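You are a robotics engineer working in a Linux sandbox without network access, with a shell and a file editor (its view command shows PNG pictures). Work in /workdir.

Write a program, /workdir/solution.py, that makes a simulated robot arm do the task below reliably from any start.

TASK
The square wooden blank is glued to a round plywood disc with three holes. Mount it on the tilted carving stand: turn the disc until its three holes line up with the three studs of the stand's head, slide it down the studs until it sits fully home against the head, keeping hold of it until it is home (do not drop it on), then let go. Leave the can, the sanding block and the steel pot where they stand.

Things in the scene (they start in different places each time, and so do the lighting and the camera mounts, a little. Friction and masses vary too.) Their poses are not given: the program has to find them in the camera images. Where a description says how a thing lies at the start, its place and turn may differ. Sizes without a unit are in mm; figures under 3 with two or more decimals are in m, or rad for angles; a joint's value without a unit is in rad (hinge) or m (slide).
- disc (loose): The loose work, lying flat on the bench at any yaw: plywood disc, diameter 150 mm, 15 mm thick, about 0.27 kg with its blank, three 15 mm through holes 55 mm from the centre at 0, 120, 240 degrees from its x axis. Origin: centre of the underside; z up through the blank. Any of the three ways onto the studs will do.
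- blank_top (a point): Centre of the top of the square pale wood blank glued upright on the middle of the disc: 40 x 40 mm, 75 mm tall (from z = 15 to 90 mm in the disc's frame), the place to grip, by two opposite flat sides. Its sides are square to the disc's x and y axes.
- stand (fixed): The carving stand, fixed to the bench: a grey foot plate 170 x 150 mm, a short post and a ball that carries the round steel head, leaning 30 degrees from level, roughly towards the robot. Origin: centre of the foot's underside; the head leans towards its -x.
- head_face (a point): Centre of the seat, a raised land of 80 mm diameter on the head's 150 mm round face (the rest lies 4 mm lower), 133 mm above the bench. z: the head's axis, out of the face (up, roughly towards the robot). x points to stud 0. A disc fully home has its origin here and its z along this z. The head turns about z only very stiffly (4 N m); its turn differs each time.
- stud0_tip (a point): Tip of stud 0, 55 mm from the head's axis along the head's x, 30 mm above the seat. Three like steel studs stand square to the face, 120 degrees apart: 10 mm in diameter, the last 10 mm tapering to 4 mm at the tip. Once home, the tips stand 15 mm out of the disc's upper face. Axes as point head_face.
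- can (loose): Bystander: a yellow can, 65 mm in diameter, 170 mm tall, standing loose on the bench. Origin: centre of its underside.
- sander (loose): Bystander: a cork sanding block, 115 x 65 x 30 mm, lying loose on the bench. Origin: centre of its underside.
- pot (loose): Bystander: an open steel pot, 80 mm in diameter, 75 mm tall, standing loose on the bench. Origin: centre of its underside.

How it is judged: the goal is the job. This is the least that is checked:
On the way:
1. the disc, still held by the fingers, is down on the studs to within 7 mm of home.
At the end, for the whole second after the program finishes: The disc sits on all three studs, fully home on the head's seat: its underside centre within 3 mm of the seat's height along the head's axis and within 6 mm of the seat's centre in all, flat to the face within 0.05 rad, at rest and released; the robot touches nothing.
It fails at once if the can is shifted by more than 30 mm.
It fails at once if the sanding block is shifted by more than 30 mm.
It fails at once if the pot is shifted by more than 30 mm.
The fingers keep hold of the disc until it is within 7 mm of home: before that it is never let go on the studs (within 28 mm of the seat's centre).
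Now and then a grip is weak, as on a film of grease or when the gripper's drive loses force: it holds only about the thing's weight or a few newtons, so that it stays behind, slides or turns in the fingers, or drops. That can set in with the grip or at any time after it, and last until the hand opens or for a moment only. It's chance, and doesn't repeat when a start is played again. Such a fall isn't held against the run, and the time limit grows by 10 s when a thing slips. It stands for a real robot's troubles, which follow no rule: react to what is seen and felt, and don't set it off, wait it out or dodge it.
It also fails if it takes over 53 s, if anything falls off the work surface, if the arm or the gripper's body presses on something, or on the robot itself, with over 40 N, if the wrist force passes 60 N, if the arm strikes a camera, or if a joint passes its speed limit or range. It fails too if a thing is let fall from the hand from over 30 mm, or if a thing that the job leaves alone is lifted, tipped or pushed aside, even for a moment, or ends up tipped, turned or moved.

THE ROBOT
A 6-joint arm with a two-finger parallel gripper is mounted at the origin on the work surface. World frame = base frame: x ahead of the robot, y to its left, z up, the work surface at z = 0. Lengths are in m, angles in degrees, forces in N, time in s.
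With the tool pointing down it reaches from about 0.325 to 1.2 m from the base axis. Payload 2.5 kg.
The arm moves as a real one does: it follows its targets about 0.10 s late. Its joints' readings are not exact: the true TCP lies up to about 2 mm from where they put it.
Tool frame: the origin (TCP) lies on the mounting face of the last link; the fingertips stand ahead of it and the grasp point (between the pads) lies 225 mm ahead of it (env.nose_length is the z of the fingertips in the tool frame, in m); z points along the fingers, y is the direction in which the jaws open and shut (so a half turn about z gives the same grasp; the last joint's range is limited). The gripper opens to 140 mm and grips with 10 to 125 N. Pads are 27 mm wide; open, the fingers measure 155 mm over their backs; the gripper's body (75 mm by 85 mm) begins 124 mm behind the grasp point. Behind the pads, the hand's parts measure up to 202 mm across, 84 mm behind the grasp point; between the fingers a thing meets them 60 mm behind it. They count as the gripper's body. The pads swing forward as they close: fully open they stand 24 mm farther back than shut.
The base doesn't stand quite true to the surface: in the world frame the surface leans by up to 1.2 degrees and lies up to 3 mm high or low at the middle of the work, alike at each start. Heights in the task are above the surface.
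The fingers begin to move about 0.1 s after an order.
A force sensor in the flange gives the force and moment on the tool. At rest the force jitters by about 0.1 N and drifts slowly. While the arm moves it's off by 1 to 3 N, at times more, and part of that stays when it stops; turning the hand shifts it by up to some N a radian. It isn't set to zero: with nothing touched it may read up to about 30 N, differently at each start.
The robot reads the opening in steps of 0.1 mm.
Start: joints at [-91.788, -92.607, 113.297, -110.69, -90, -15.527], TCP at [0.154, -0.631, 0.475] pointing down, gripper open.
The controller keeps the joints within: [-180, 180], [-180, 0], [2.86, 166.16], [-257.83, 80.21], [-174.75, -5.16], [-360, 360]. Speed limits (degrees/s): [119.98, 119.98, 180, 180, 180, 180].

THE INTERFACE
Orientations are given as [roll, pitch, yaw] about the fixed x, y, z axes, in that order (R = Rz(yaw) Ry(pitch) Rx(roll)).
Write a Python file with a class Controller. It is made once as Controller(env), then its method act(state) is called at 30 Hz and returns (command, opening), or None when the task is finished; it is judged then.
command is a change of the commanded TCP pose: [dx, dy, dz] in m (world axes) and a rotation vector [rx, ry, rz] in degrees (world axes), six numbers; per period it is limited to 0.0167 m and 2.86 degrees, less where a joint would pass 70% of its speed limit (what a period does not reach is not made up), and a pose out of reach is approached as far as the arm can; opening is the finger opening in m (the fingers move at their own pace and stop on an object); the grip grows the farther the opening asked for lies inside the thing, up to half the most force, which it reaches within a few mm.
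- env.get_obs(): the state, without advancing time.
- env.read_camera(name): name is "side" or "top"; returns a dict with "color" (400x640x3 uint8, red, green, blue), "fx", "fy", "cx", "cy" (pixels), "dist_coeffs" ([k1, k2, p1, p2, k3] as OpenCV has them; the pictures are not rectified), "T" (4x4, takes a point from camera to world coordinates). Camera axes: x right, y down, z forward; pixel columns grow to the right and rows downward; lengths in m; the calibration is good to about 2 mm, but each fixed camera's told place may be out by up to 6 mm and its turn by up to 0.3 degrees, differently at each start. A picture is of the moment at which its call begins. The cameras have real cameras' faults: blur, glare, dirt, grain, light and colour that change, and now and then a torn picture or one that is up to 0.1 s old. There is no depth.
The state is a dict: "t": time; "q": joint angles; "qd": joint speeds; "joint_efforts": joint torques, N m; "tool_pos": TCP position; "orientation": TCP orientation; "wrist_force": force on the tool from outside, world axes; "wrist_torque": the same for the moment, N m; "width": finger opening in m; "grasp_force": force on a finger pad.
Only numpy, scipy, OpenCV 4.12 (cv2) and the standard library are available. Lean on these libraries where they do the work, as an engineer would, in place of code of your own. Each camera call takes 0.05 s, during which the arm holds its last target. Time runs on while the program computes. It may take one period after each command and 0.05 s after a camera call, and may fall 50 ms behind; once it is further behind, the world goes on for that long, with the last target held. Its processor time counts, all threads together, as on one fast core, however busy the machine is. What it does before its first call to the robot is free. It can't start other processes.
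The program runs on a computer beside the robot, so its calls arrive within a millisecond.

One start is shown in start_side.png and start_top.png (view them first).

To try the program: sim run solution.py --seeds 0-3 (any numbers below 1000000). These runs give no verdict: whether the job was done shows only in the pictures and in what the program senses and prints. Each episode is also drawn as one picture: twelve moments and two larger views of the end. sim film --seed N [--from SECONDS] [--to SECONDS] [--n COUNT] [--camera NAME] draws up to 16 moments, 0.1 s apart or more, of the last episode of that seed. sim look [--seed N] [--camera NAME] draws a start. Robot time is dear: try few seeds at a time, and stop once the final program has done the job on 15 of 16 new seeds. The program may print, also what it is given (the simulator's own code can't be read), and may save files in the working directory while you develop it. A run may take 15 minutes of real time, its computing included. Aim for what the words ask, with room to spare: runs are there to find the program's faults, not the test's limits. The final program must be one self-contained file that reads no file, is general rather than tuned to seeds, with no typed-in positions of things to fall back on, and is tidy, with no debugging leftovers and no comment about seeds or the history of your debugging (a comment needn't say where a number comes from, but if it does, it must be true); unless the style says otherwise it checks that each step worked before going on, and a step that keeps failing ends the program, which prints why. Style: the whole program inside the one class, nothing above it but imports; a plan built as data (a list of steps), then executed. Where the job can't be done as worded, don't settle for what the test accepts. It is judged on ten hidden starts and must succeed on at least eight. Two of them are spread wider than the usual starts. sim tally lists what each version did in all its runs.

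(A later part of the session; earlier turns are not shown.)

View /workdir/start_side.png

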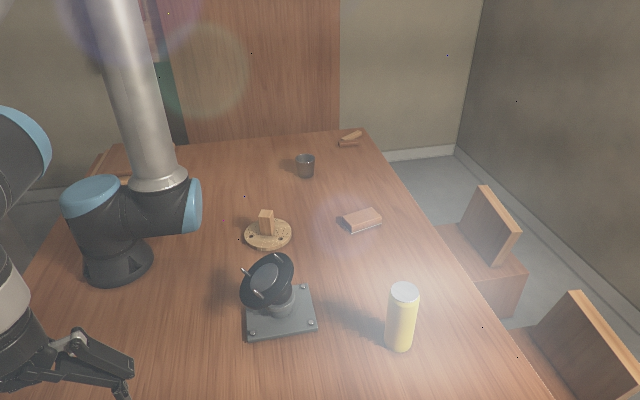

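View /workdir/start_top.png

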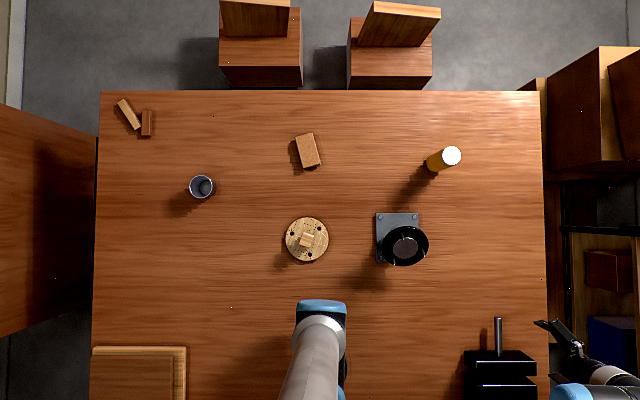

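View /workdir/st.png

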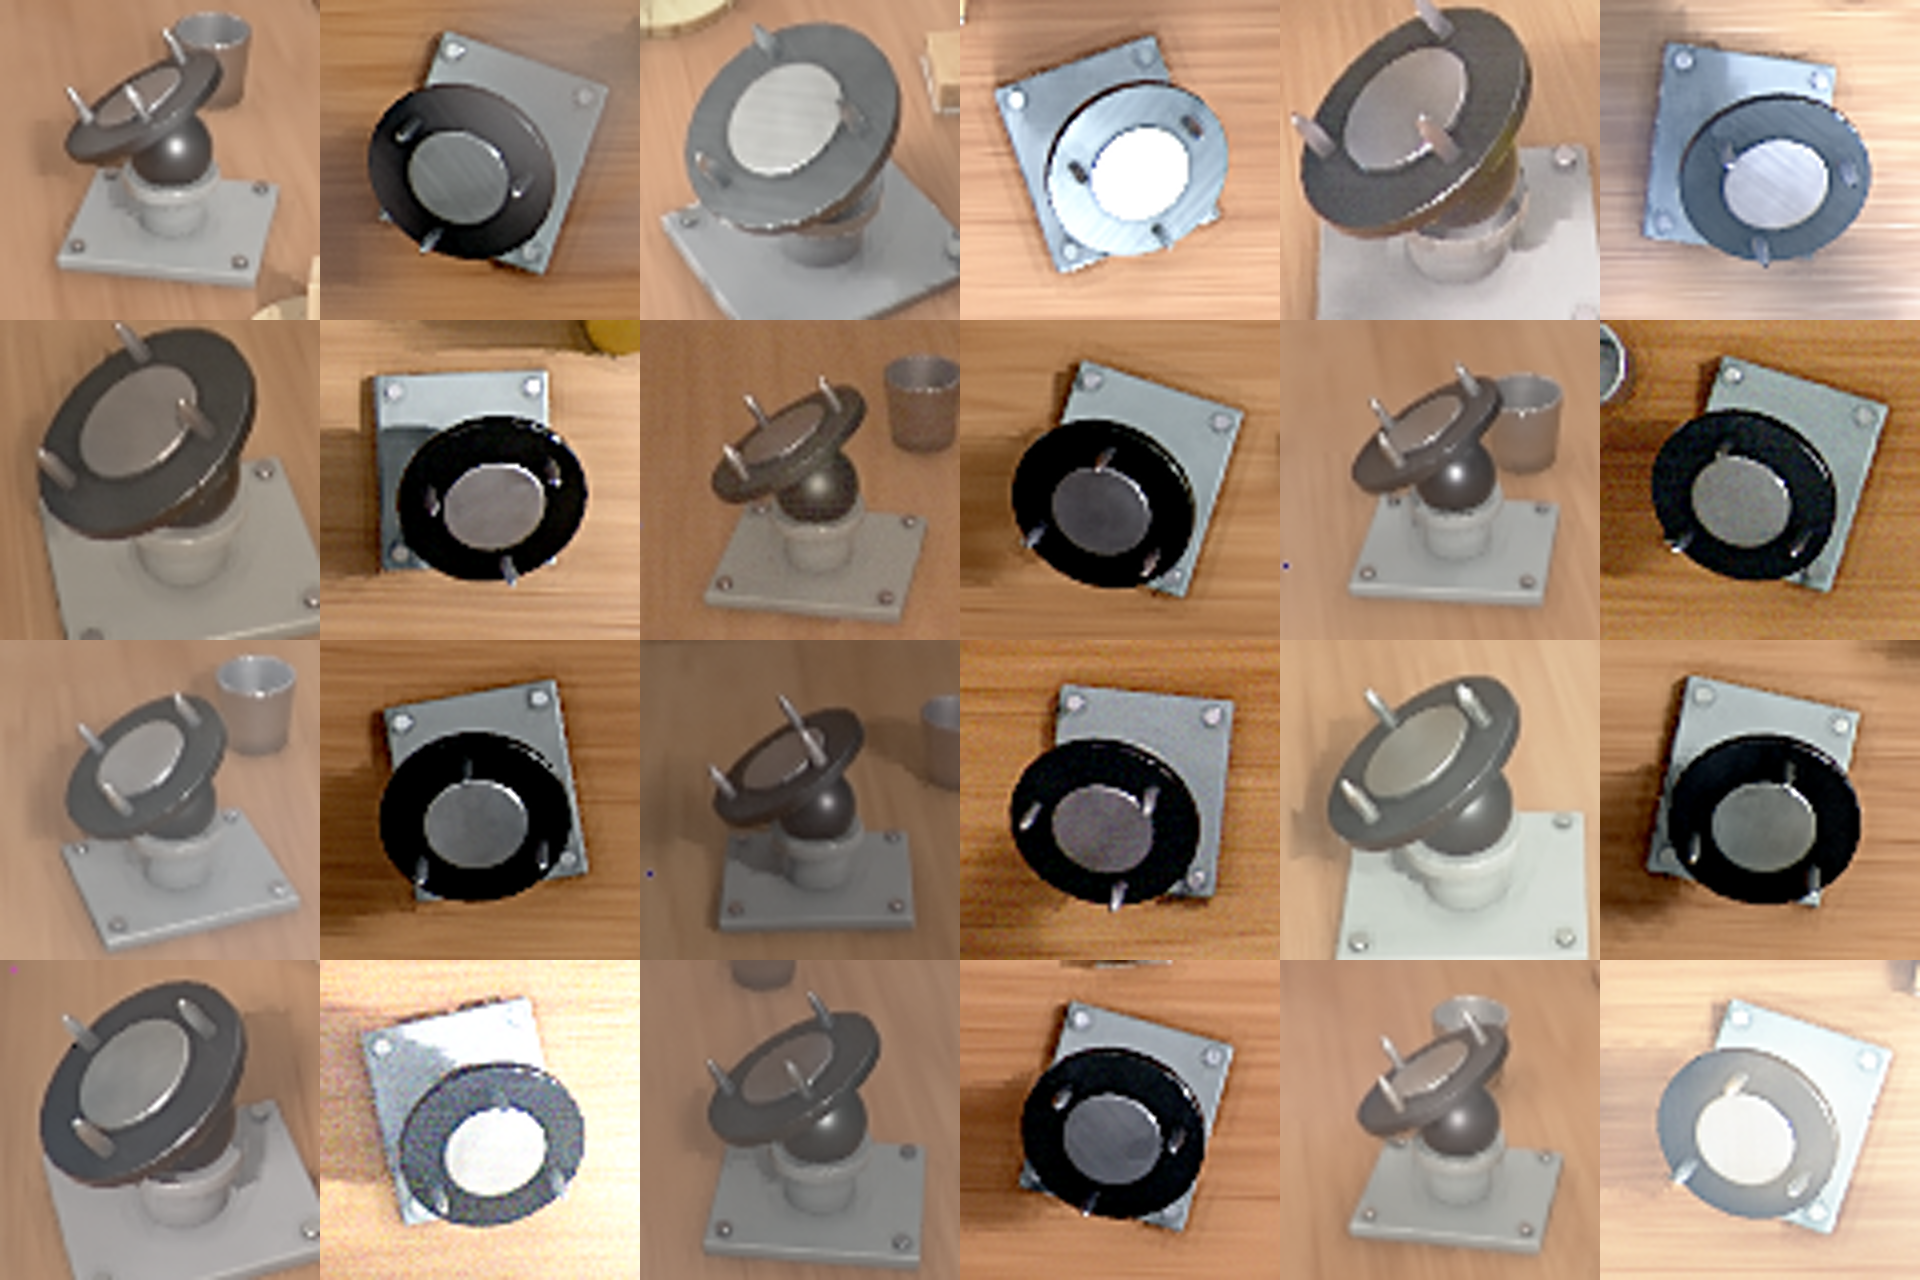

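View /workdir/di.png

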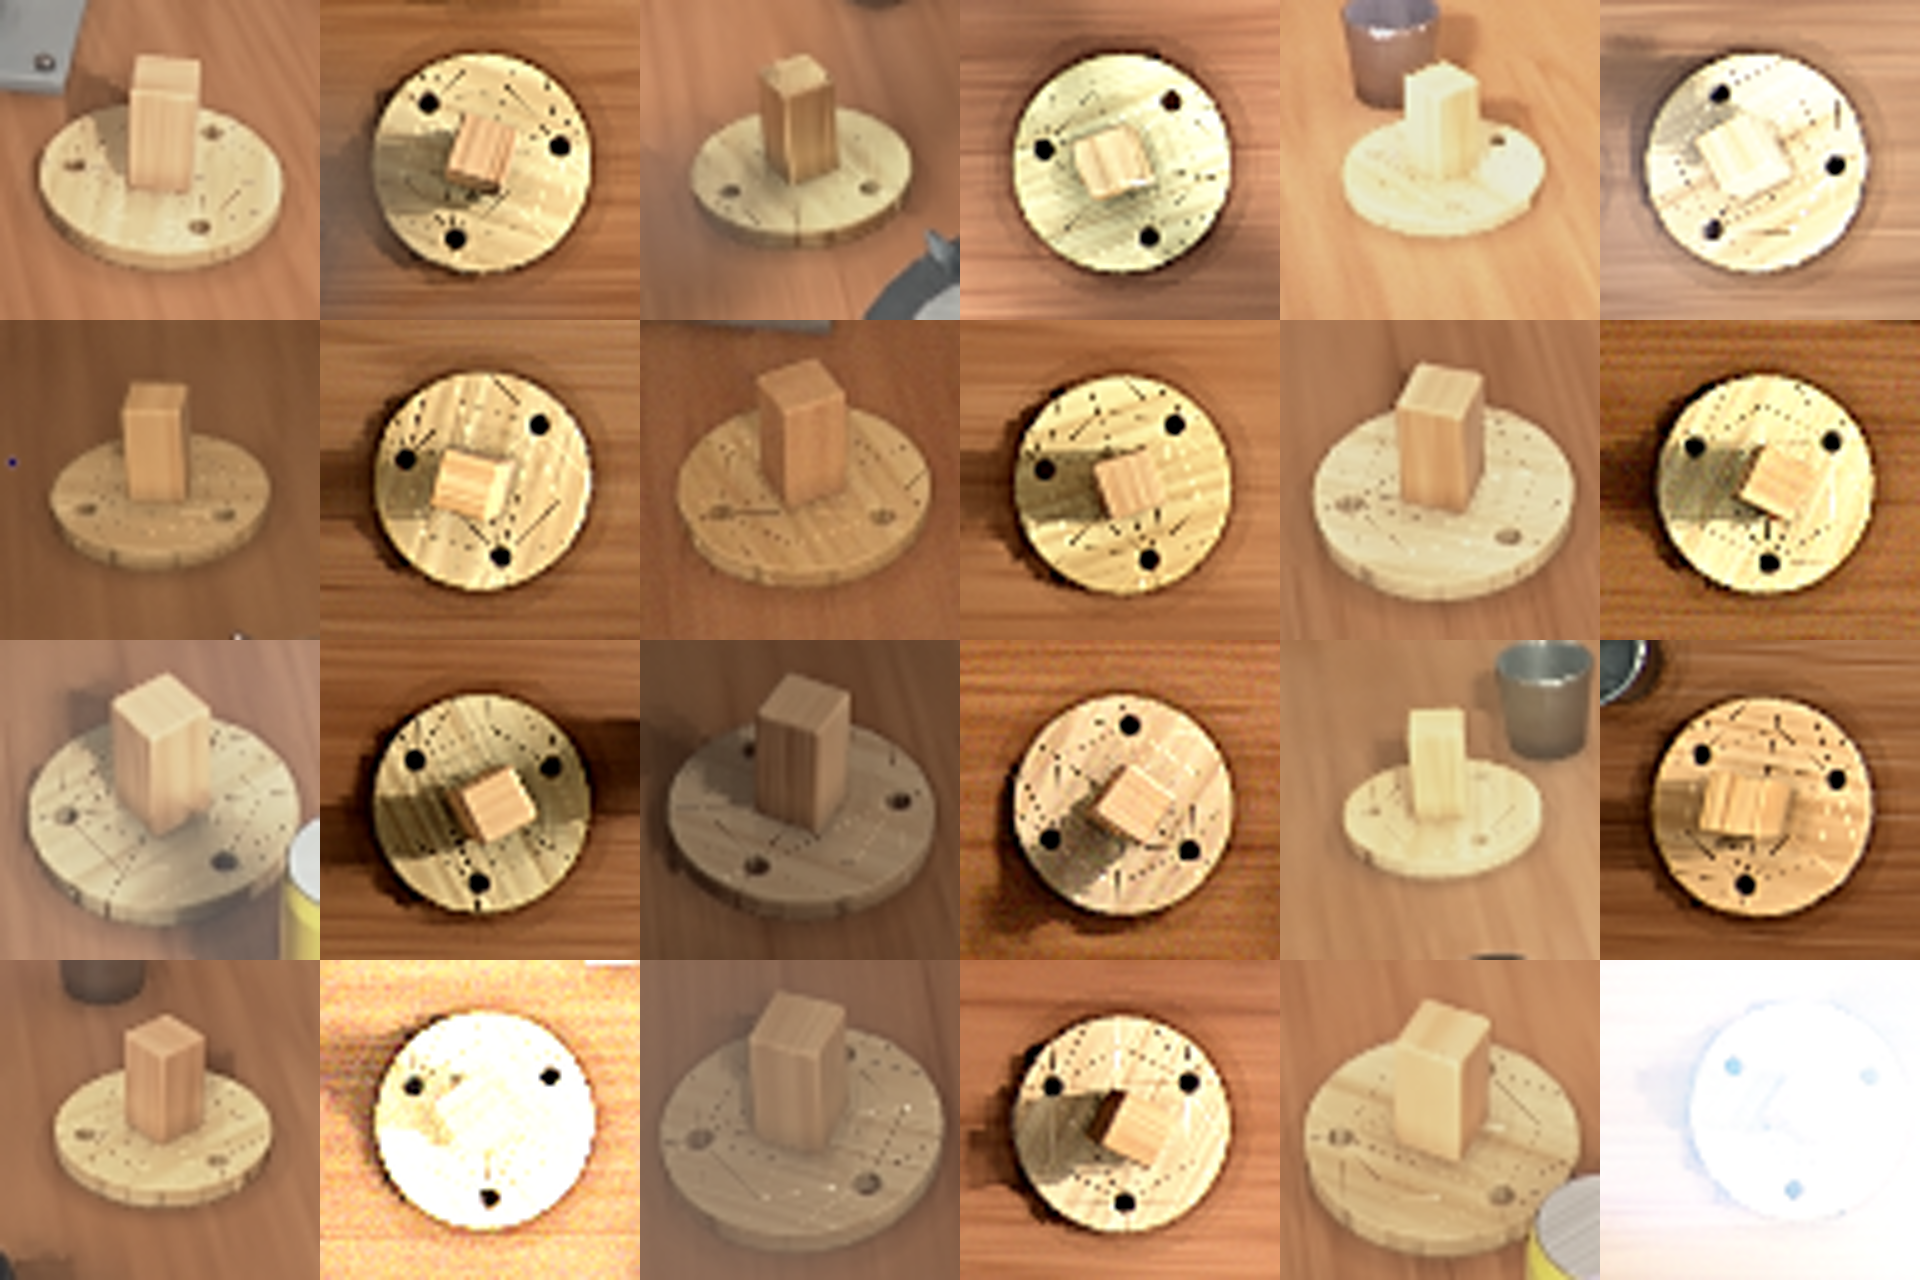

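```bash
cd /workdir; cat > vis.py <<'E'
import cv2
import numpy as np
from scipy.optimize import least_squares
from scipy.spatial.transform import Rotation


class Vision:
    DISC_R, DISC_H, HOLE_R, PITCH_R = 0.075, 0.015, 0.0075, 0.055
    BLANK_HALF, BLANK_TOP = 0.020, 0.090
    FOOT = (0.085, 0.075, 0.012)
    HEAD_R, SEAT_R, SEAT_RISE, HEAD_DEPTH = 0.075, 0.040, 0.004, 0.016
    SEAT_AT, LEAN = (-0.022, 0.0, 0.133), np.radians(30)
    STUD_R, STUD_SHANK, STUD_TIP = 0.005, 0.020, 0.030
    CAMERAS = ("top", "side")

    # name: spread of the prior (None: no prior)
    UNKNOWNS = {
        "top": [0.004] * 3 + [0.003] * 3,
        "side": [0.004] * 3 + [0.003] * 3,
        "bench": [0.003, 0.012, 0.012],
        "stand": [1.0] * 4,
        "disc": [1.0] * 3,
    }

    @staticmethod
    def pose(xyz=(0, 0, 0), rotvec=(0, 0, 0)):
        T = np.eye(4)
        T[:3, :3] = cv2.Rodrigues(np.array(rotvec, float))[0]
        T[:3, 3] = xyz
        return T

    @staticmethod
    def apply(T, points):
        return points @ T[:3, :3].T + T[:3, 3]

    def on_bench(self, est, x, y, yaw):
        height, roll, pitch = est["bench"]
        middle = np.array([0.6, 0, 0])
        return self.pose(middle + [0, 0, height], (roll, pitch, 0)) @ self.pose([x, y, 0] - middle, (0, 0, yaw))

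    def foot_pose(self, est):
        return self.on_bench(est, *est["stand"][:3])

    def head_on_foot(self, turn):
        return self.pose(self.SEAT_AT, (0, -self.LEAN, 0)) @ self.pose(rotvec=(0, 0, turn))

    def head_pose(self, est):
        return self.foot_pose(est) @ self.head_on_foot(est["stand"][3])

    def lying_pose(self, est):
        return self.on_bench(est, *est["disc"])

    def camera_pose(self, est, view):
        error = est[view["name"]]
        return view["T"] @ self.pose(error[:3], error[3:])

    # edges are rows of [point, tangent]
    @staticmethod
    def circle(radius, z, count, centre=(0, 0)):
        a = (np.arange(count) + 0.5) * 2 * np.pi / count
        c, s, o = np.cos(a), np.sin(a), np.zeros(count)
        return np.c_[centre[0] + radius * c, centre[1] + radius * s, o + z, -s, c, o]

    @staticmethod
    def line(a, b, count):
        a, b = np.array(a, float), np.array(b, float)
        points = a + np.outer((np.arange(count) + 1) / (count + 1), b - a)
        return np.c_[points, np.tile((b - a) / np.linalg.norm(b - a), (count, 1))]

    def rectangle(self, hx, hy, z, count):
        corners = [(hx, hy, z), (-hx, hy, z), (-hx, -hy, z), (hx, -hy, z)]
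        return np.vstack([self.line(corners[i - 1], corners[i], count) for i in range(4)])

    def triad(self):
        a = np.arange(3) * 2 * np.pi / 3
        return self.PITCH_R * np.c_[np.cos(a), np.sin(a)]

    @staticmethod
    def unhidden(edges, eye, inside, reach=0.2):
        ray = eye - edges[:, :3]
        ray /= np.linalg.norm(ray, axis=1, keepdims=True)
        steps = np.arange(0.003, reach, 0.004)
        return edges[~inside(edges[:, None, :3] + steps[:, None] * ray[:, None]).any(axis=1)]

    @staticmethod
    def in_cylinder(p, radius, low, high):
        return (p[..., 0] ** 2 + p[..., 1] ** 2 < radius ** 2) & (p[..., 2] > low) & (p[..., 2] < high)

    @staticmethod
    def in_box(p, hx, hy, low, high):
        return (abs(p[..., 0]) < hx) & (abs(p[..., 1]) < hy) & (p[..., 2] > low) & (p[..., 2] < high)

    def in_disc(self, p):
        half = self.BLANK_HALF - 0.0003
        return (self.in_cylinder(p, self.DISC_R - 0.0003, 0, self.DISC_H)
                | self.in_box(p, half, half, 0, self.BLANK_TOP))

    def steepness(self, eye):
        return eye[2] / np.linalg.norm(eye)

    def rim_edges(self, eye):
        edges = [self.circle(self.DISC_R, self.DISC_H, 72)]
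        lower = self.circle(self.DISC_R, 0, 72)
        facing = lower[:, :2] @ eye[:2] / self.DISC_R / np.linalg.norm(eye)
        upper = edges[0][(facing < 0.05) | (facing > 0.4)]
        return self.unhidden(np.vstack([upper, lower[facing > 0.05]]), eye, self.in_disc)

    def hole_edges(self, eye):
        return self.unhidden(np.vstack([self.circle(self.HOLE_R, self.DISC_H, 10, c) for c in self.triad()]), eye, self.in_disc)

    def blank_edges(self, eye):
        h = self.BLANK_HALF
        edges = [self.rectangle(h, h, z, 5) for z in (self.DISC_H, self.BLANK_TOP)]
        if self.steepness(eye) < 0.9:
            edges += [self.line((x, y, self.DISC_H), (x, y, self.BLANK_TOP), 8) for x in (-h, h) for y in (-h, h)]
        return self.unhidden(np.vstack(edges), eye, self.in_disc)

    def disc_edges(self, eye):
        return np.vstack([self.rim_edges(eye), self.hole_edges(eye), self.blank_edges(eye)])

    def foot_edges(self, eye):
        to_head = np.linalg.inv(self.head_on_foot(0))
        hx, hy, top = self.FOOT
        def inside(p):
            return (self.in_cylinder(self.apply(to_head, p), self.HEAD_R + 0.004, -self.HEAD_DEPTH, 0)
                    | self.in_cylinder(p, 0.038, 0, 0.11) | self.in_box(p, hx - 0.0003, hy - 0.0003, 0, top))
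        edges = [self.rectangle(hx, hy, z, 16) for z in ((top, 0) if self.steepness(eye) < 0.85 else (top,))]
        return self.unhidden(np.vstack(edges), eye, inside, 0.3)

    def face_edges(self, eye):
        upper = self.circle(self.HEAD_R, -self.SEAT_RISE, 60)
        lower = self.circle(self.HEAD_R, -self.HEAD_DEPTH, 60)
        facing = lower[:, :2] @ eye[:2] / self.HEAD_R / np.linalg.norm(eye)
        return np.vstack([upper[facing < 0], lower[facing >= 0], self.circle(self.SEAT_R, 0, 40)])

    def stud_edges(self, eye):
        across = np.cross(eye, [0, 0, 1])
        across *= self.STUD_R / np.linalg.norm(across)
        edges = []
        for x, y in self.triad():
            for side in (across, -across):
                edges.append(self.line(side + [x, y, -self.SEAT_RISE], side + [x, y, self.STUD_SHANK], 5))
                edges.append(self.line(side + [x, y, self.STUD_SHANK], 0.4 * side + [x, y, self.STUD_TIP], 2))
        return np.vstack(edges)

    def head_edges(self, eye):
        return np.vstack([self.face_edges(eye), self.stud_edges(eye)])

    def develop(self, name, shots):
        stack = np.array([s["color"] for s in shots])
        image = (stack.sum(0, dtype=np.float32) - stack.min(0) - stack.max(0)) / np.float32(len(stack) - 2)
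        s = shots[0]
        K = np.array([[s["fx"], 0, s["cx"]], [0, s["fy"], s["cy"]], [0, 0, 1]])
        maps = cv2.initUndistortRectifyMap(K, np.array(s["dist_coeffs"], float), None, K, image.shape[1::-1], cv2.CV_32FC1)
        image = cv2.remap(image, *maps, cv2.INTER_CUBIC, borderMode=cv2.BORDER_REPLICATE)
        smooth = cv2.GaussianBlur(image, (0, 0), 0.6)
        gx, gy = (cv2.Scharr(smooth, cv2.CV_32F, *d, scale=1 / 32) for d in ((1, 0), (0, 1)))
        ones = np.ones((1, 3), np.float32)
        xx, yy, xy = (cv2.transform(a * b, ones) for a, b in ((gx, gx), (gy, gy), (gx, gy)))
        usual = cv2.GaussianBlur(np.sqrt(xx + yy), (0, 0), 5) ** 2 + 2
        tensor = cv2.merge([xx, yy, xy])
        field = cv2.merge([xx - yy, 2 * xy]) / (xx + yy + usual)[..., None]
        return dict(name=name, K=K, T=np.array(s["T"]), image=image, tensor=tensor, field=field, usual=usual)

    def in_camera(self, est, view, T):
        return np.linalg.inv(self.camera_pose(est, view)) @ T

    def visible(self, est, view, T, model):
        return model(np.linalg.inv(self.in_camera(est, view, T))[:3, 3])

    def project(self, view, M, points):
        h = self.apply(M, points) @ view["K"].T
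        return h[..., :2] / h[..., 2:]

    def outline(self, view, M, edges):
        pixels = self.project(view, M, edges[:, :3])
        along = self.project(view, M, edges[:, :3] + 1e-4 * edges[:, 3:]) - pixels
        along /= np.linalg.norm(along, axis=1, keepdims=True)
        return pixels, along[:, ::-1] * [1, -1]

    @staticmethod
    def sample(image, pixels):
        return cv2.remap(image, pixels.astype(np.float32), None, cv2.INTER_LINEAR)

    def scores(self, est, view, T, model, shifts=np.zeros((1, 3)), field="field"):
        """Mean agreement of the picture's edges with the model at T, for each shift (world axes)."""
        M = self.in_camera(est, view, T)
        edges = self.visible(est, view, T, model)
        if not len(edges):
            return np.zeros(len(shifts))
        _, n = self.outline(view, M, edges)
        doubled = np.c_[n[:, 0] ** 2 - n[:, 1] ** 2, 2 * n[:, 0] * n[:, 1]].astype(np.float32)
        points = (self.apply(M, edges[:, :3]) @ view["K"].T).astype(np.float32)
        moves = (shifts @ self.camera_pose(est, view)[:3, :3] @ view["K"].T).astype(np.float32)
        u, v, w = (moves[:, i, None] + points[:, i] for i in range(3))
        found = cv2.remap(view[field], u / w, v / w, cv2.INTER_LINEAR)
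        return found.reshape(len(shifts), -1) @ doubled.ravel() / len(edges)

    def match(self, est, view, pose_of, model, reach, shift=np.zeros(3)):
        T = self.pose(shift) @ pose_of(est)
        edges = self.visible(est, view, T, model)
        pixels, n = self.outline(view, self.in_camera(est, view, T), edges)
        step = 0.25
        offsets = np.arange(-reach - step, reach + 1.5 * step, step)
        probes = pixels[:, None] + offsets[:, None] * n[:, None]
        t = cv2.remap(view["tensor"], probes.astype(np.float32), None, cv2.INTER_CUBIC)
        across = t[..., 0] * n[:, :1] ** 2 + t[..., 1] * n[:, 1:] ** 2 + 2 * t[..., 2] * n[:, :1] * n[:, 1:]
        clarity = (2 * across - t[..., 0] - t[..., 1]) / (t[..., 0] + t[..., 1] + self.sample(view["usual"], probes) + 1e-6)
        peak = (across[:, 1:-1] >= across[:, :-2]) & (across[:, 1:-1] > across[:, 2:])
        merit = peak * clarity[:, 1:-1] * np.exp(-0.5 * (offsets[1:-1] / reach) ** 2)
        best = merit.argmax(axis=1)
        rows = np.arange(len(edges))
        keep = merit[rows, best] > 0.15
        return dict(view=view, pose_of=pose_of, points=edges[keep, :3], normals=n[keep],
                    pixels=probes[rows, best + 1][keep], weights=np.sqrt(clarity[rows, best + 1][keep]))

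    def misses(self, est, m):
        at = self.project(m["view"], self.in_camera(est, m["view"], m["pose_of"](est)), m["points"])
        return ((at - m["pixels"]) * m["normals"]).sum(axis=1)

    def adjust(self, est, matches, priors):
        names = list(priors)
        cuts = np.cumsum([len(est[k]) for k in names])[:-1]
        mean, spread = (np.concatenate([priors[k][i] for k in names]) for i in (0, 1))
        def unpack(z):
            return {**est, **dict(zip(names, np.split(mean + z * spread, cuts)))}
        def residuals(z):
            e = unpack(z)
            out = [z]
            for m in matches:
                r = self.misses(e, m)
                out.append(m["weights"] * r / (1 + (r / 0.7) ** 2) ** 0.25)
            return np.concatenate(out)
        start = (np.concatenate([est[k] for k in names]) - mean) / spread
        fit = least_squares(residuals, start, x_scale="jac", max_nfev=5, ftol=1e-3)
        return unpack(fit.x)

    @staticmethod
    def grid(*axes):
        return np.stack(np.meshgrid(*axes, indexing="ij"), -1).reshape(-1, len(axes))

    def sweep(self, est, views, placings):
        """Where on the bench a model fits both cameras best. placings: lists of (pose, model) at the middle."""
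        xs, ys = np.arange(-0.3, 0.4, 0.006), np.arange(-0.6, 0.6, 0.006)
        shifts = self.grid(xs, ys, [0])
        maps = []
        for parts in placings:
            total = 0
            for view in views:
                s = sum(self.scores(est, view, T, model, shifts) for T, model in parts) / len(parts)
                s = s.reshape(len(xs), len(ys))
                total = total + (s + 3 * cv2.dilate(s, np.ones((5, 5)))) / 4
            maps.append(total.ravel() / len(views))
        return np.array(maps), shifts
E
cat > t1.py <<'E'
import pickle,time,sys,numpy as np,cv2
cv2.setNumThreads(1)
from vis import *
V=Vision()
def draw(est,views,parts,centre,r=42):
    out=[]
    for v in views:
        c=V.project(v,V.in_camera(est,v,np.eye(4)),centre[None])[0].round().astype(int); k=320/(2*r)
        im=cv2.getRectSubPix(v['image'].clip(0,255).astype(np.uint8),(2*r,2*r),(c[0]-.5,c[1]-.5))
        im=cv2.resize((255*(im[...,::-1]/255)**.8).astype(np.uint8),(320,320),interpolation=cv2.INTER_CUBIC)
        for pf,m in parts:
            T=pf(est); px,_=V.outline(v,V.in_camera(est,v,T),V.visible(est,v,T,m))
            for p in px: cv2.circle(im,tuple((((p-c+r+.5)*k-.5)*16).astype(int)),14,(0,255,0),-1,cv2.LINE_AA,4)
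        out.append(im)
    return out
def run(i):
    d=pickle.load(open(f'data/s{i}.pkl','rb')); t0=time.process_time()
    views=[V.develop(c,d[c][:6]) for c in V.CAMERAS]
    est={k:np.zeros(len(s)) for k,s in V.UNKNOWNS.items()}
    t1=time.process_time()
    yaws=np.radians(np.arange(-60,61,12))
    thin=lambda m:(lambda e:m(e)[::2])
    maps,sh=V.sweep(est,views,[[(V.on_bench(est,.6,0,y),thin(V.foot_edges)),(V.on_bench(est,.6,0,y)@V.head_on_foot(0),thin(V.face_edges))] for y in yaws])
    a,b=np.unravel_index(maps.argmax(),maps.shape); s_st=maps.max(); far=np.linalg.norm(sh-sh[b],axis=1)>.05; s2=maps[:,far].max()
    est['stand']=np.array([.6+sh[b,0],sh[b,1],yaws[a],0])
    maps,sh=V.sweep(est,views,[[(V.on_bench(est,.6,0,0),V.rim_edges)]])
    b=maps[0].argmax(); far=np.linalg.norm(sh-sh[b],axis=1)>.05; sd=maps.max(); sd2=maps[0,far].max()
    est['disc']=np.array([.6+sh[b,0],sh[b,1],0])
    t2=time.process_time()
    pri={k:(est[k].copy(),np.array(s)) for k,s in V.UNKNOWNS.items()}
    loc=V.grid(np.arange(-.021,.022,.002),np.arange(-.021,.022,.002),[0])
    parts=[(V.foot_pose,V.foot_edges),(V.head_pose,V.face_edges),(V.lying_pose,V.rim_edges)]
    ms=[V.match(est,v,pf,m,2.5,loc[V.scores(est,v,pf(est),m,loc).argmax()]) for v in views for pf,m in parts]
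    est=V.adjust(est,ms,pri)
    for reach in (2,1.5):
        est=V.adjust(est,[V.match(est,v,pf,m,reach) for v in views for pf,m in parts],pri)
    turns=np.radians(np.arange(0,120,2))
    st=np.array([[V.scores(est,v,V.foot_pose(est)@V.head_on_foot(t),V.stud_edges)[0] for t in turns] for v in views])
    est['stand'][3]=turns[st.sum(0).argmax()]
    yaws=np.radians(np.arange(0,360,3))
    hs=np.array([[V.scores(est,v,V.lying_pose(est)@V.pose(rotvec=(0,0,t)),V.hole_edges)[0] for t in yaws[:40]] for v in views])
    bs=np.array([[V.scores(est,v,V.lying_pose(est)@V.pose(rotvec=(0,0,t)),V.blank_edges)[0] for t in yaws[:30]] for v in views])
    tot=np.tile(hs.sum(0),3)+np.tile(bs.sum(0),4); est['disc'][2]=yaws[tot.argmax()]
    parts=[(V.foot_pose,V.foot_edges),(V.head_pose,V.head_edges),(V.lying_pose,V.disc_edges)]
    for reach in (1.5,1.25):
        ms=[V.match(est,v,pf,m,reach) for v in views for pf,m in parts]
        est=V.adjust(est,ms,pri)
    t3=time.process_time()
    def marg(s,n):
        k=s.argmax(); r=np.roll(s,-k); return '%d:%.2f/%.2f'%(k,r[0],r[n:-n].max())
    print(i,'t %.2f %.2f %.2f'%(t1-t0,t2-t1,t3-t2),'st %.2f/%.2f d %.2f/%.2f'%(s_st,s2,sd,sd2),'turn',*[marg(s,6) for s in (*st,st.sum(0))],'hole',*[marg(s,5) for s in hs],'blank',*[marg(s,7) for s in bs])
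    print('    ',est['stand'][:2].round(3),np.degrees(est['stand'][2:]).round(1),est['disc'].round(3),'bench',(est['bench']*1e3).round(1),(est['top']*1e3).round(1),(est['side']*1e3).round(1),[round(np.median(abs(V.misses(est,m))),2) for m in ms])
    return est,views,parts,ms,pri
if __name__=='__main__':
    np.set_printoptions(legacy='1.25',suppress=True,linewidth=200)
    A=[];B=[];R=[]
    for i in range(int(sys.argv[1]),int(sys.argv[1])+12):
        est,views,parts,ms,pri=run(i)
        A+=draw(est,views,parts[:2],V.foot_pose(est)[:3,3]+[0,0,.08]);B+=draw(est,views,parts[2:],V.lying_pose(est)[:3,3]+[0,0,.03],32)
    for nm,t in (('st',A),('di',B)): cv2.imwrite(nm+'.png',np.vstack([np.hstack(t[r*6:r*6+6]) for r in range(4)]))
E
OMP_NUM_THREADS=1 python3 t1.py 0
```

View /workdir/st.png

```text
0 t 0.04 0.46 0.28 st 0.47/0.18 d 0.67/0.32 turn 26:0.35/0.18 26:0.50/0.06 26:0.85/0.24 hole 11:0.82/0.08 11:0.56/0.03 blank 22:0.30/0.12 24:0.51/0.13
     [0.578 0.182] [-19.4  52.4] [ 0.676 -0.028  2.819] bench [ -1.1   6.2 -12.9] [ 2.2  1.2 -1.5 -2.6  0.5  1. ] [ 0.9 -1.7  1.8 -0.1  0.5 -1.5] [0.42, 0.25, 0.22, 0.54, 0.44, 0.36]
1 t 0.03 0.38 0.28 st 0.47/0.20 d 0.63/0.39 turn 32:0.63/0.09 32:0.13/0.05 32:0.76/0.13 hole 27:0.80/0.07 26:0.54/0.05 blank 7:0.55/0.20 7:0.50/0.30
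     [ 0.605 -0.186] [17.6 63.3] [0.54  0.153 3.475] bench [ -3.   16.  -19.4] [ 0.9 -2.6 -1.7  0.6  1.7  0.2] [-2.8 -3.  -1.5  2.  -2.1 -0. ] [0.27, 0.23, 0.23, 0.27, 0.23, 0.25]
2 t 0.03 0.39 0.28 st 0.50/0.20 d 0.72/0.32 turn 30:0.22/0.10 30:0.36/-0.02 30:0.58/0.04 hole 7:0.72/0.05 7:0.15/0.07 blank 8:0.31/0.12 9:0.33/0.23
     [ 0.512 -0.317] [-8.8 60. ] [0.658 0.279 0.482] bench [ -2.2   5.9 -25.1] [-0.2 -0.3 -5.2 -0.4 -0.5 -2. ] [-0.   1.2  0.5 -1.5  1.3  1.8] [0.22, 0.22, 0.21, 0.46, 0.44, 0.41]
3 t 0.03 0.39 0.29 st 0.52/0.19 d 0.72/0.36 turn 36:0.27/0.07 37:0.37/0.15 37:0.64/0.22 hole 23:0.75/0.11 24:0.43/0.05 blank 23:0.42/0.23 26:0.49/0.19
     [ 0.518 -0.226] [ 2.8 73.6] [0.479 0.196 1.318] bench [ -0.9   2.7 -16.4] [-1.7 -0.3  0.4 -0.5  0.2  2. ] [ 0.  -0.6 -2.5  1.4 -2.  -0.7] [0.35, 0.27, 0.24, 0.44, 0.3, 0.35]
4 t 0.02 0.38 0.27 st 0.51/0.19 d 0.66/0.32 turn 3:0.37/0.14 3:0.43/0.15 3:0.80/0.29 hole 27:0.77/0.07 27:0.28/0.06 blank 5:0.33/0.18 7:0.51/0.18
     [0.503 0.169] [-17.    5.6] [ 0.529 -0.089  3.485] bench [ -2.3   8.1 -20. ] [ 1.2 -0.4 -3.5 -1.2  0.6 -0.8] [-0.3 -1.2  0.7  0.1  0.6  0.3] [0.29, 0.25, 0.24, 0.5, 0.46, 0.48]
5 t 0.02 0.39 0.28 st 0.55/0.21 d 0.80/0.38 turn 9:0.10/0.09 9:0.40/0.17 9:0.50/0.26 hole 22:0.78/0.06 22:0.62/0.08 blank 21:0.32/0.16 24:0.59/0.23
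     [0.554 0.23 ] [-16.1  18.6] [ 0.535 -0.111  1.103] bench [ -0.9   9.6 -23.3] [-2.  -1.2  0.4 -0.1 -1.9 -0.1] [-0.8 -0.4 -3.  -1.  -0.6  0.4] [0.54, 0.24, 0.23, 0.52, 0.29, 0.3]
6 t 0.03 0.39 0.27 st 0.62/0.20 d 0.61/0.39 turn 0:0.25/0.04 58:0.54/0.22 58:0.77/0.22 hole 18:0.77/0.10 18:0.53/0.07 blank 8:0.57/0.26 7:0.44/0.20
     [0.535 0.137] [ 11.6 117.5] [ 0.537 -0.174  5.208] bench [ -0.8   7.9 -20.4] [-0.5 -0.2  0.6 -0.7 -0.   0.3] [-0.2 -1.4 -1.6  0.6 -0.6  0.2] [0.27, 0.26, 0.22, 0.47, 0.27, 0.24]
7 t 0.03 0.38 0.28 st 0.46/0.19 d 0.70/0.30 turn 37:0.61/0.18 37:0.55/0.27 37:1.16/0.40 hole 1:0.77/0.04 0:0.59/0.08 blank 19:0.35/0.16 21:0.54/0.20
     [0.512 0.239] [-5.3 74.4] [ 0.564 -0.145  4.103] bench [ -0.1   7.5 -25.9] [-1.3 -1.6  0.2 -0.7 -1.3  2.7] [-1.4  0.5 -1.5 -1.3 -2.9 -1.7] [0.51, 0.28, 0.2, 0.5, 0.46, 0.23]
8 t 0.02 0.37 0.27 st 0.57/0.18 d 0.71/0.37 turn 1:0.30/0.08 58:0.59/0.08 58:0.75/0.14 hole 18:0.71/0.05 18:0.23/0.04 blank 0:0.26/0.14 0:0.49/0.20
     [ 0.497 -0.146] [-10.9 116.3] [0.532 0.3   2.989] bench [ -0.6   5.  -25.3] [-0.3  0.2 -3.  -1.7 -0.  -0.1] [ 0.5  1.7  1.  -1.2  0.5  0.1] [0.26, 0.26, 0.24, 0.26, 0.52, 0.31]
9 t 0.02 0.38 0.27 st 0.56/0.19 d 0.72/0.36 turn 57:0.16/0.02 56:0.43/0.04 56:0.58/0.01 hole 20:0.81/0.05 20:0.57/0.05 blank 7:0.22/0.13 12:0.54/0.44
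     [ 0.447 -0.165] [ 11.2 112.2] [0.619 0.161 5.274] bench [ -0.8  10.4 -25.6] [-2.6  3.   1.8 -2.5 -0.7 -0.3] [ 3.2 -1.6 -3.7  1.1  1.6  1. ] [0.25, 0.26, 0.24, 0.48, 0.46, 0.28]
10 t 0.02 0.39 0.29 st 0.59/0.18 d 0.72/0.40 turn 26:0.23/0.05 28:0.22/-0.05 27:0.44/-0.05 hole 19:0.78/0.08 19:0.63/0.09 blank 18:0.33/0.15 22:0.35/0.28
     [0.614 0.052] [-14.1  55. ] [ 0.465 -0.196  1.097] bench [ -1.1   2.  -23.2] [-1.6  1.4 -3.1 -1.5 -0.8  0.5] [ 1.7  1.6 -0.5 -1.   0.2  0.4] [0.05, 0.24, 0.22, 0.27, 0.37, 0.35]
11 t 0.02 0.38 0.28 st 0.47/0.18 d 0.47/0.39 turn 7:0.52/0.23 7:0.44/0.19 7:0.96/0.42 hole 16:0.77/0.04 16:0.48/0.08 blank 15:0.10/0.06 17:0.44/0.16
     [0.584 0.208] [-18.8  14.7] [ 0.569 -0.21   0.744] bench [ -0.1   5.1 -18.9] [ 0.1 -2.7 -0.2  0.6 -1.  -0.9] [-2.6  0.3 -0.1 -1.5 -0.8  0.5] [0.46, 0.25, 0.15, 0.49, 0.28, 0.45]
```

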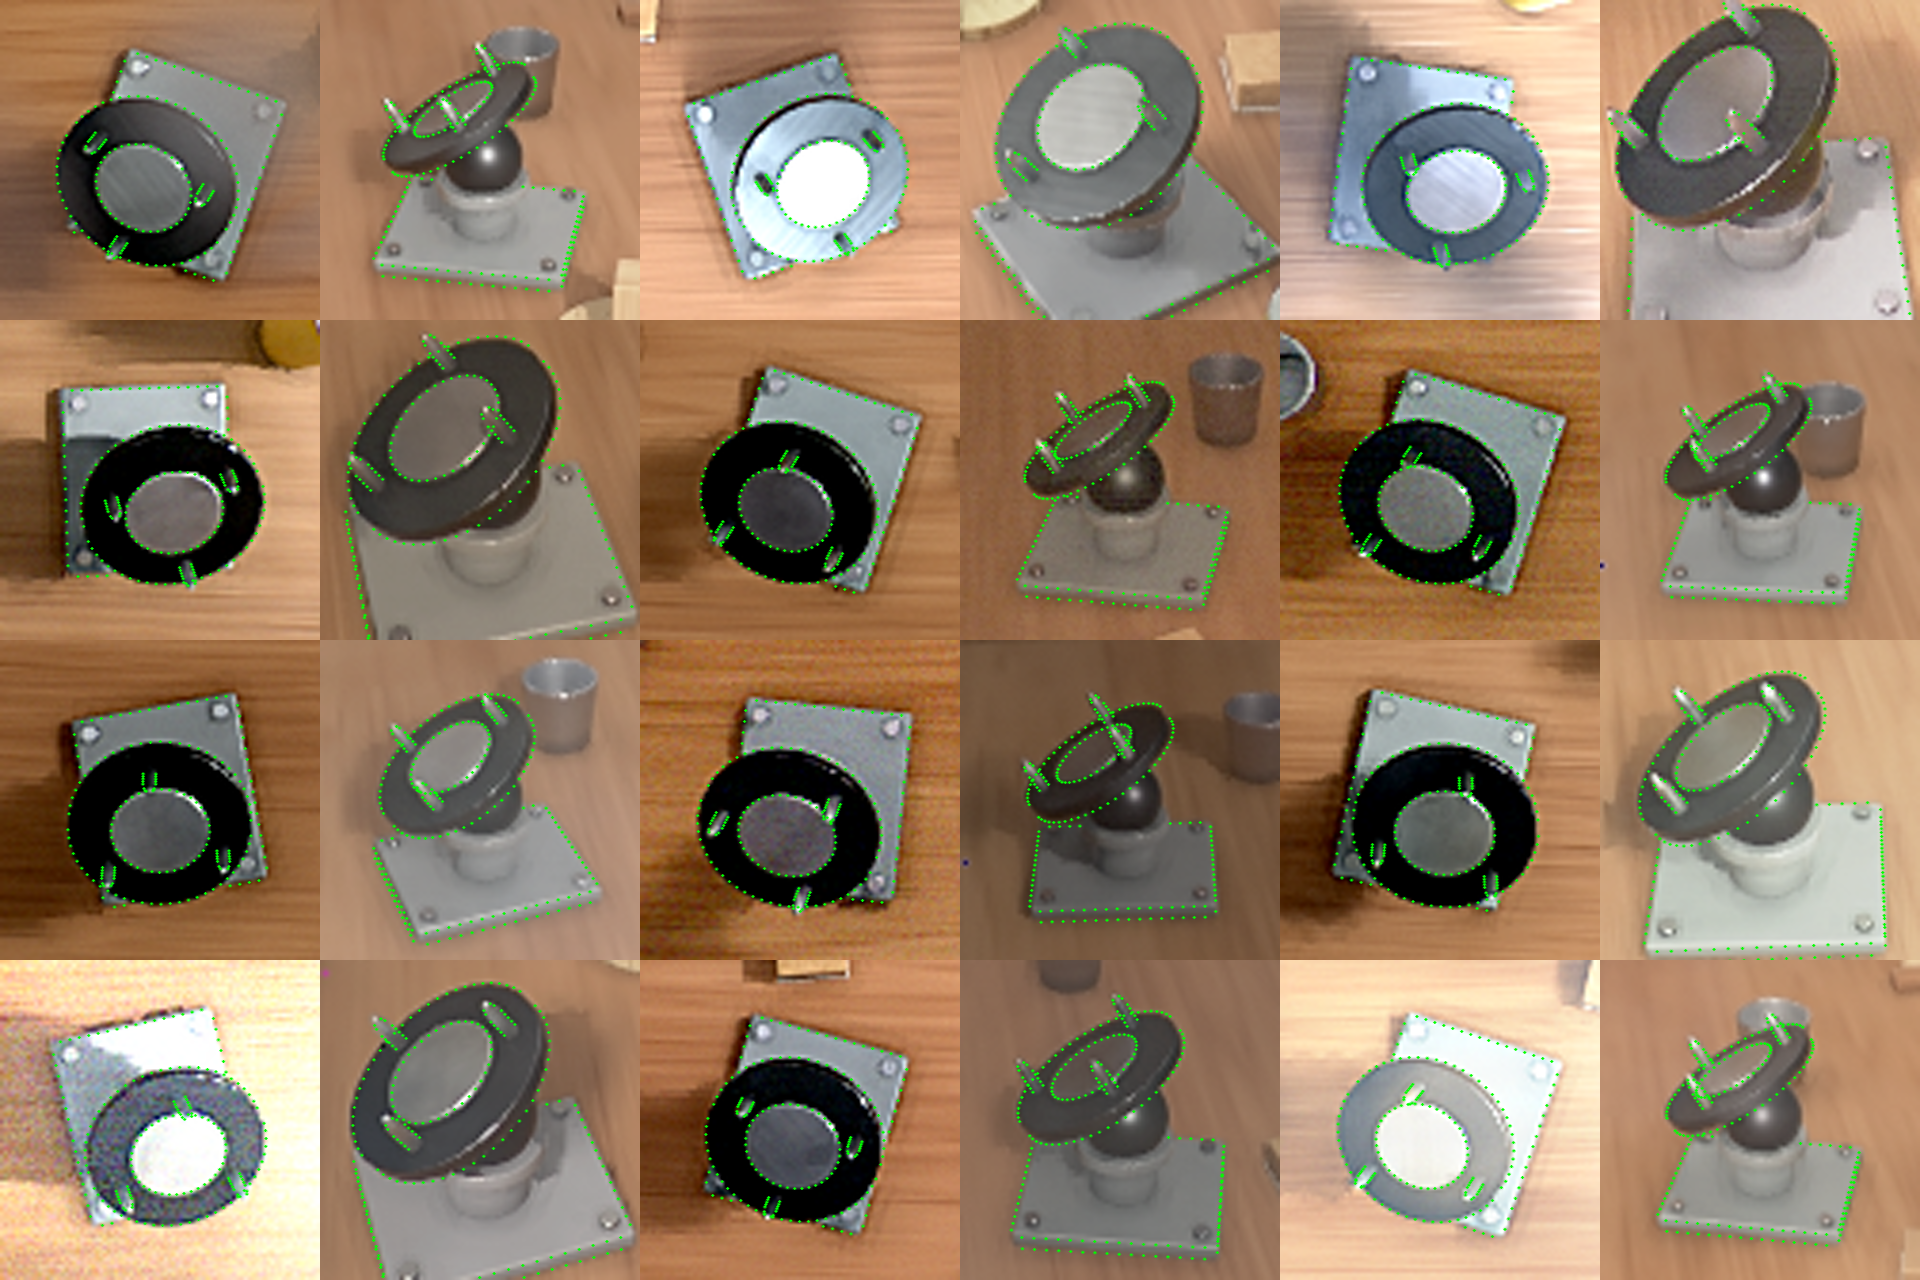

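```bash
cd /workdir; cat > t2.py <<'E'
from t1 import *
import io,contextlib
with contextlib.redirect_stdout(io.StringIO()): R=[run(i) for i in range(12)]
def ev():
    s=[];b=[]
    for est,views,parts,ms,pri in R:
        for r in (1.5,1.25): est=V.adjust(est,[V.match(est,v,pf,m,r) for v in views for pf,m in parts],pri)
        s.append([V.scores(est,v,pf(est),m)[0] for v in views for pf,m in parts]); b.append(est['bench'])
    return np.mean(s,0).round(3),np.mean(s).round(4),(np.mean(b,0)*1e3).round(1),(np.std(b,0)*1e3).round(1)
for name,vals in (('SEAT_AT',[(x,0,.133) for x in (-.018,-.020,-.0215,-.023,-.025)]),('FOOT',[(.085,.075,t) for t in (.008,.010,.012,.014,.016)]),('HEAD_DEPTH',[.012,.014,.016,.018,.02])):
    res=[]
    for v in vals:
        setattr(V,name,v); r=ev(); print(name,v,*r); res.append(r[1])
    setattr(V,name,vals[np.argmax(res)])
E
OMP_NUM_THREADS=1 python3 t2.py
```

View /workdir/di.png

```text
SEAT_AT (-0.018, 0, 0.133) [0.614 0.655 0.689 0.641 0.463 0.564] 0.6045 [ -0.6   5.7 -32.9] [0.9 5.7 6.1]
SEAT_AT (-0.02, 0, 0.133) [0.701 0.658 0.693 0.66  0.516 0.569] 0.6328 [ -0.7   6.7 -28. ] [0.9 4.4 4.4]
SEAT_AT (-0.0215, 0, 0.133) [0.744 0.66  0.695 0.676 0.534 0.577] 0.6476 [ -1.    7.2 -22.8] [0.8 3.7 4.2]
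SEAT_AT (-0.023, 0, 0.133) [0.771 0.661 0.699 0.689 0.547 0.583] 0.6584 [ -1.5   8.2 -17.2] [0.9 3.3 3.8]
SEAT_AT (-0.025, 0, 0.133) [0.789 0.661 0.702 0.699 0.556 0.589] 0.666 [-2.2  9.4 -9.3] [0.8 3.6 3.4]
FOOT (0.085, 0.075, 0.008) [0.792 0.662 0.701 0.724 0.564 0.59 ] 0.6721 [ -2.5  10.5 -10.8] [0.9 3.1 4.2]
FOOT (0.085, 0.075, 0.01) [0.793 0.661 0.701 0.721 0.558 0.589] 0.6707 [ -2.3   9.5 -10.1] [0.9 3.5 3.6]
FOOT (0.085, 0.075, 0.012) [0.789 0.661 0.702 0.699 0.556 0.589] 0.666 [-2.2  9.4 -9.3] [0.8 3.6 3.4]
FOOT (0.085, 0.075, 0.014) [0.783 0.66  0.702 0.665 0.555 0.589] 0.6591 [-2.4  9.7 -8.6] [0.8 3.6 3.7]
FOOT (0.085, 0.075, 0.016) [0.778 0.661 0.702 0.64  0.558 0.589] 0.6546 [-2.7 10.3 -8.5] [0.8 3.6 4.8]
HEAD_DEPTH 0.012 [0.788 0.662 0.701 0.711 0.577 0.591] 0.6716 [-2.1 11.5 -6.5] [0.9 3.2 4.4]
HEAD_DEPTH 0.014 [0.792 0.663 0.701 0.717 0.575 0.59 ] 0.6734 [-2.3 11.1 -8.6] [0.9 3.  4. ]
HEAD_DEPTH 0.016 [0.792 0.662 0.701 0.724 0.564 0.59 ] 0.6721 [ -2.5  10.5 -10.8] [0.9 3.1 4.2]
HEAD_DEPTH 0.018 [0.792 0.655 0.701 0.727 0.542 0.588] 0.6675 [ -2.6   9.9 -12.3] [0.9 3.1 4.3]
HEAD_DEPTH 0.02 [0.792 0.641 0.701 0.727 0.508 0.589] 0.6596 [ -2.7   9.9 -12.3] [0.9 2.9 4.3]
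```

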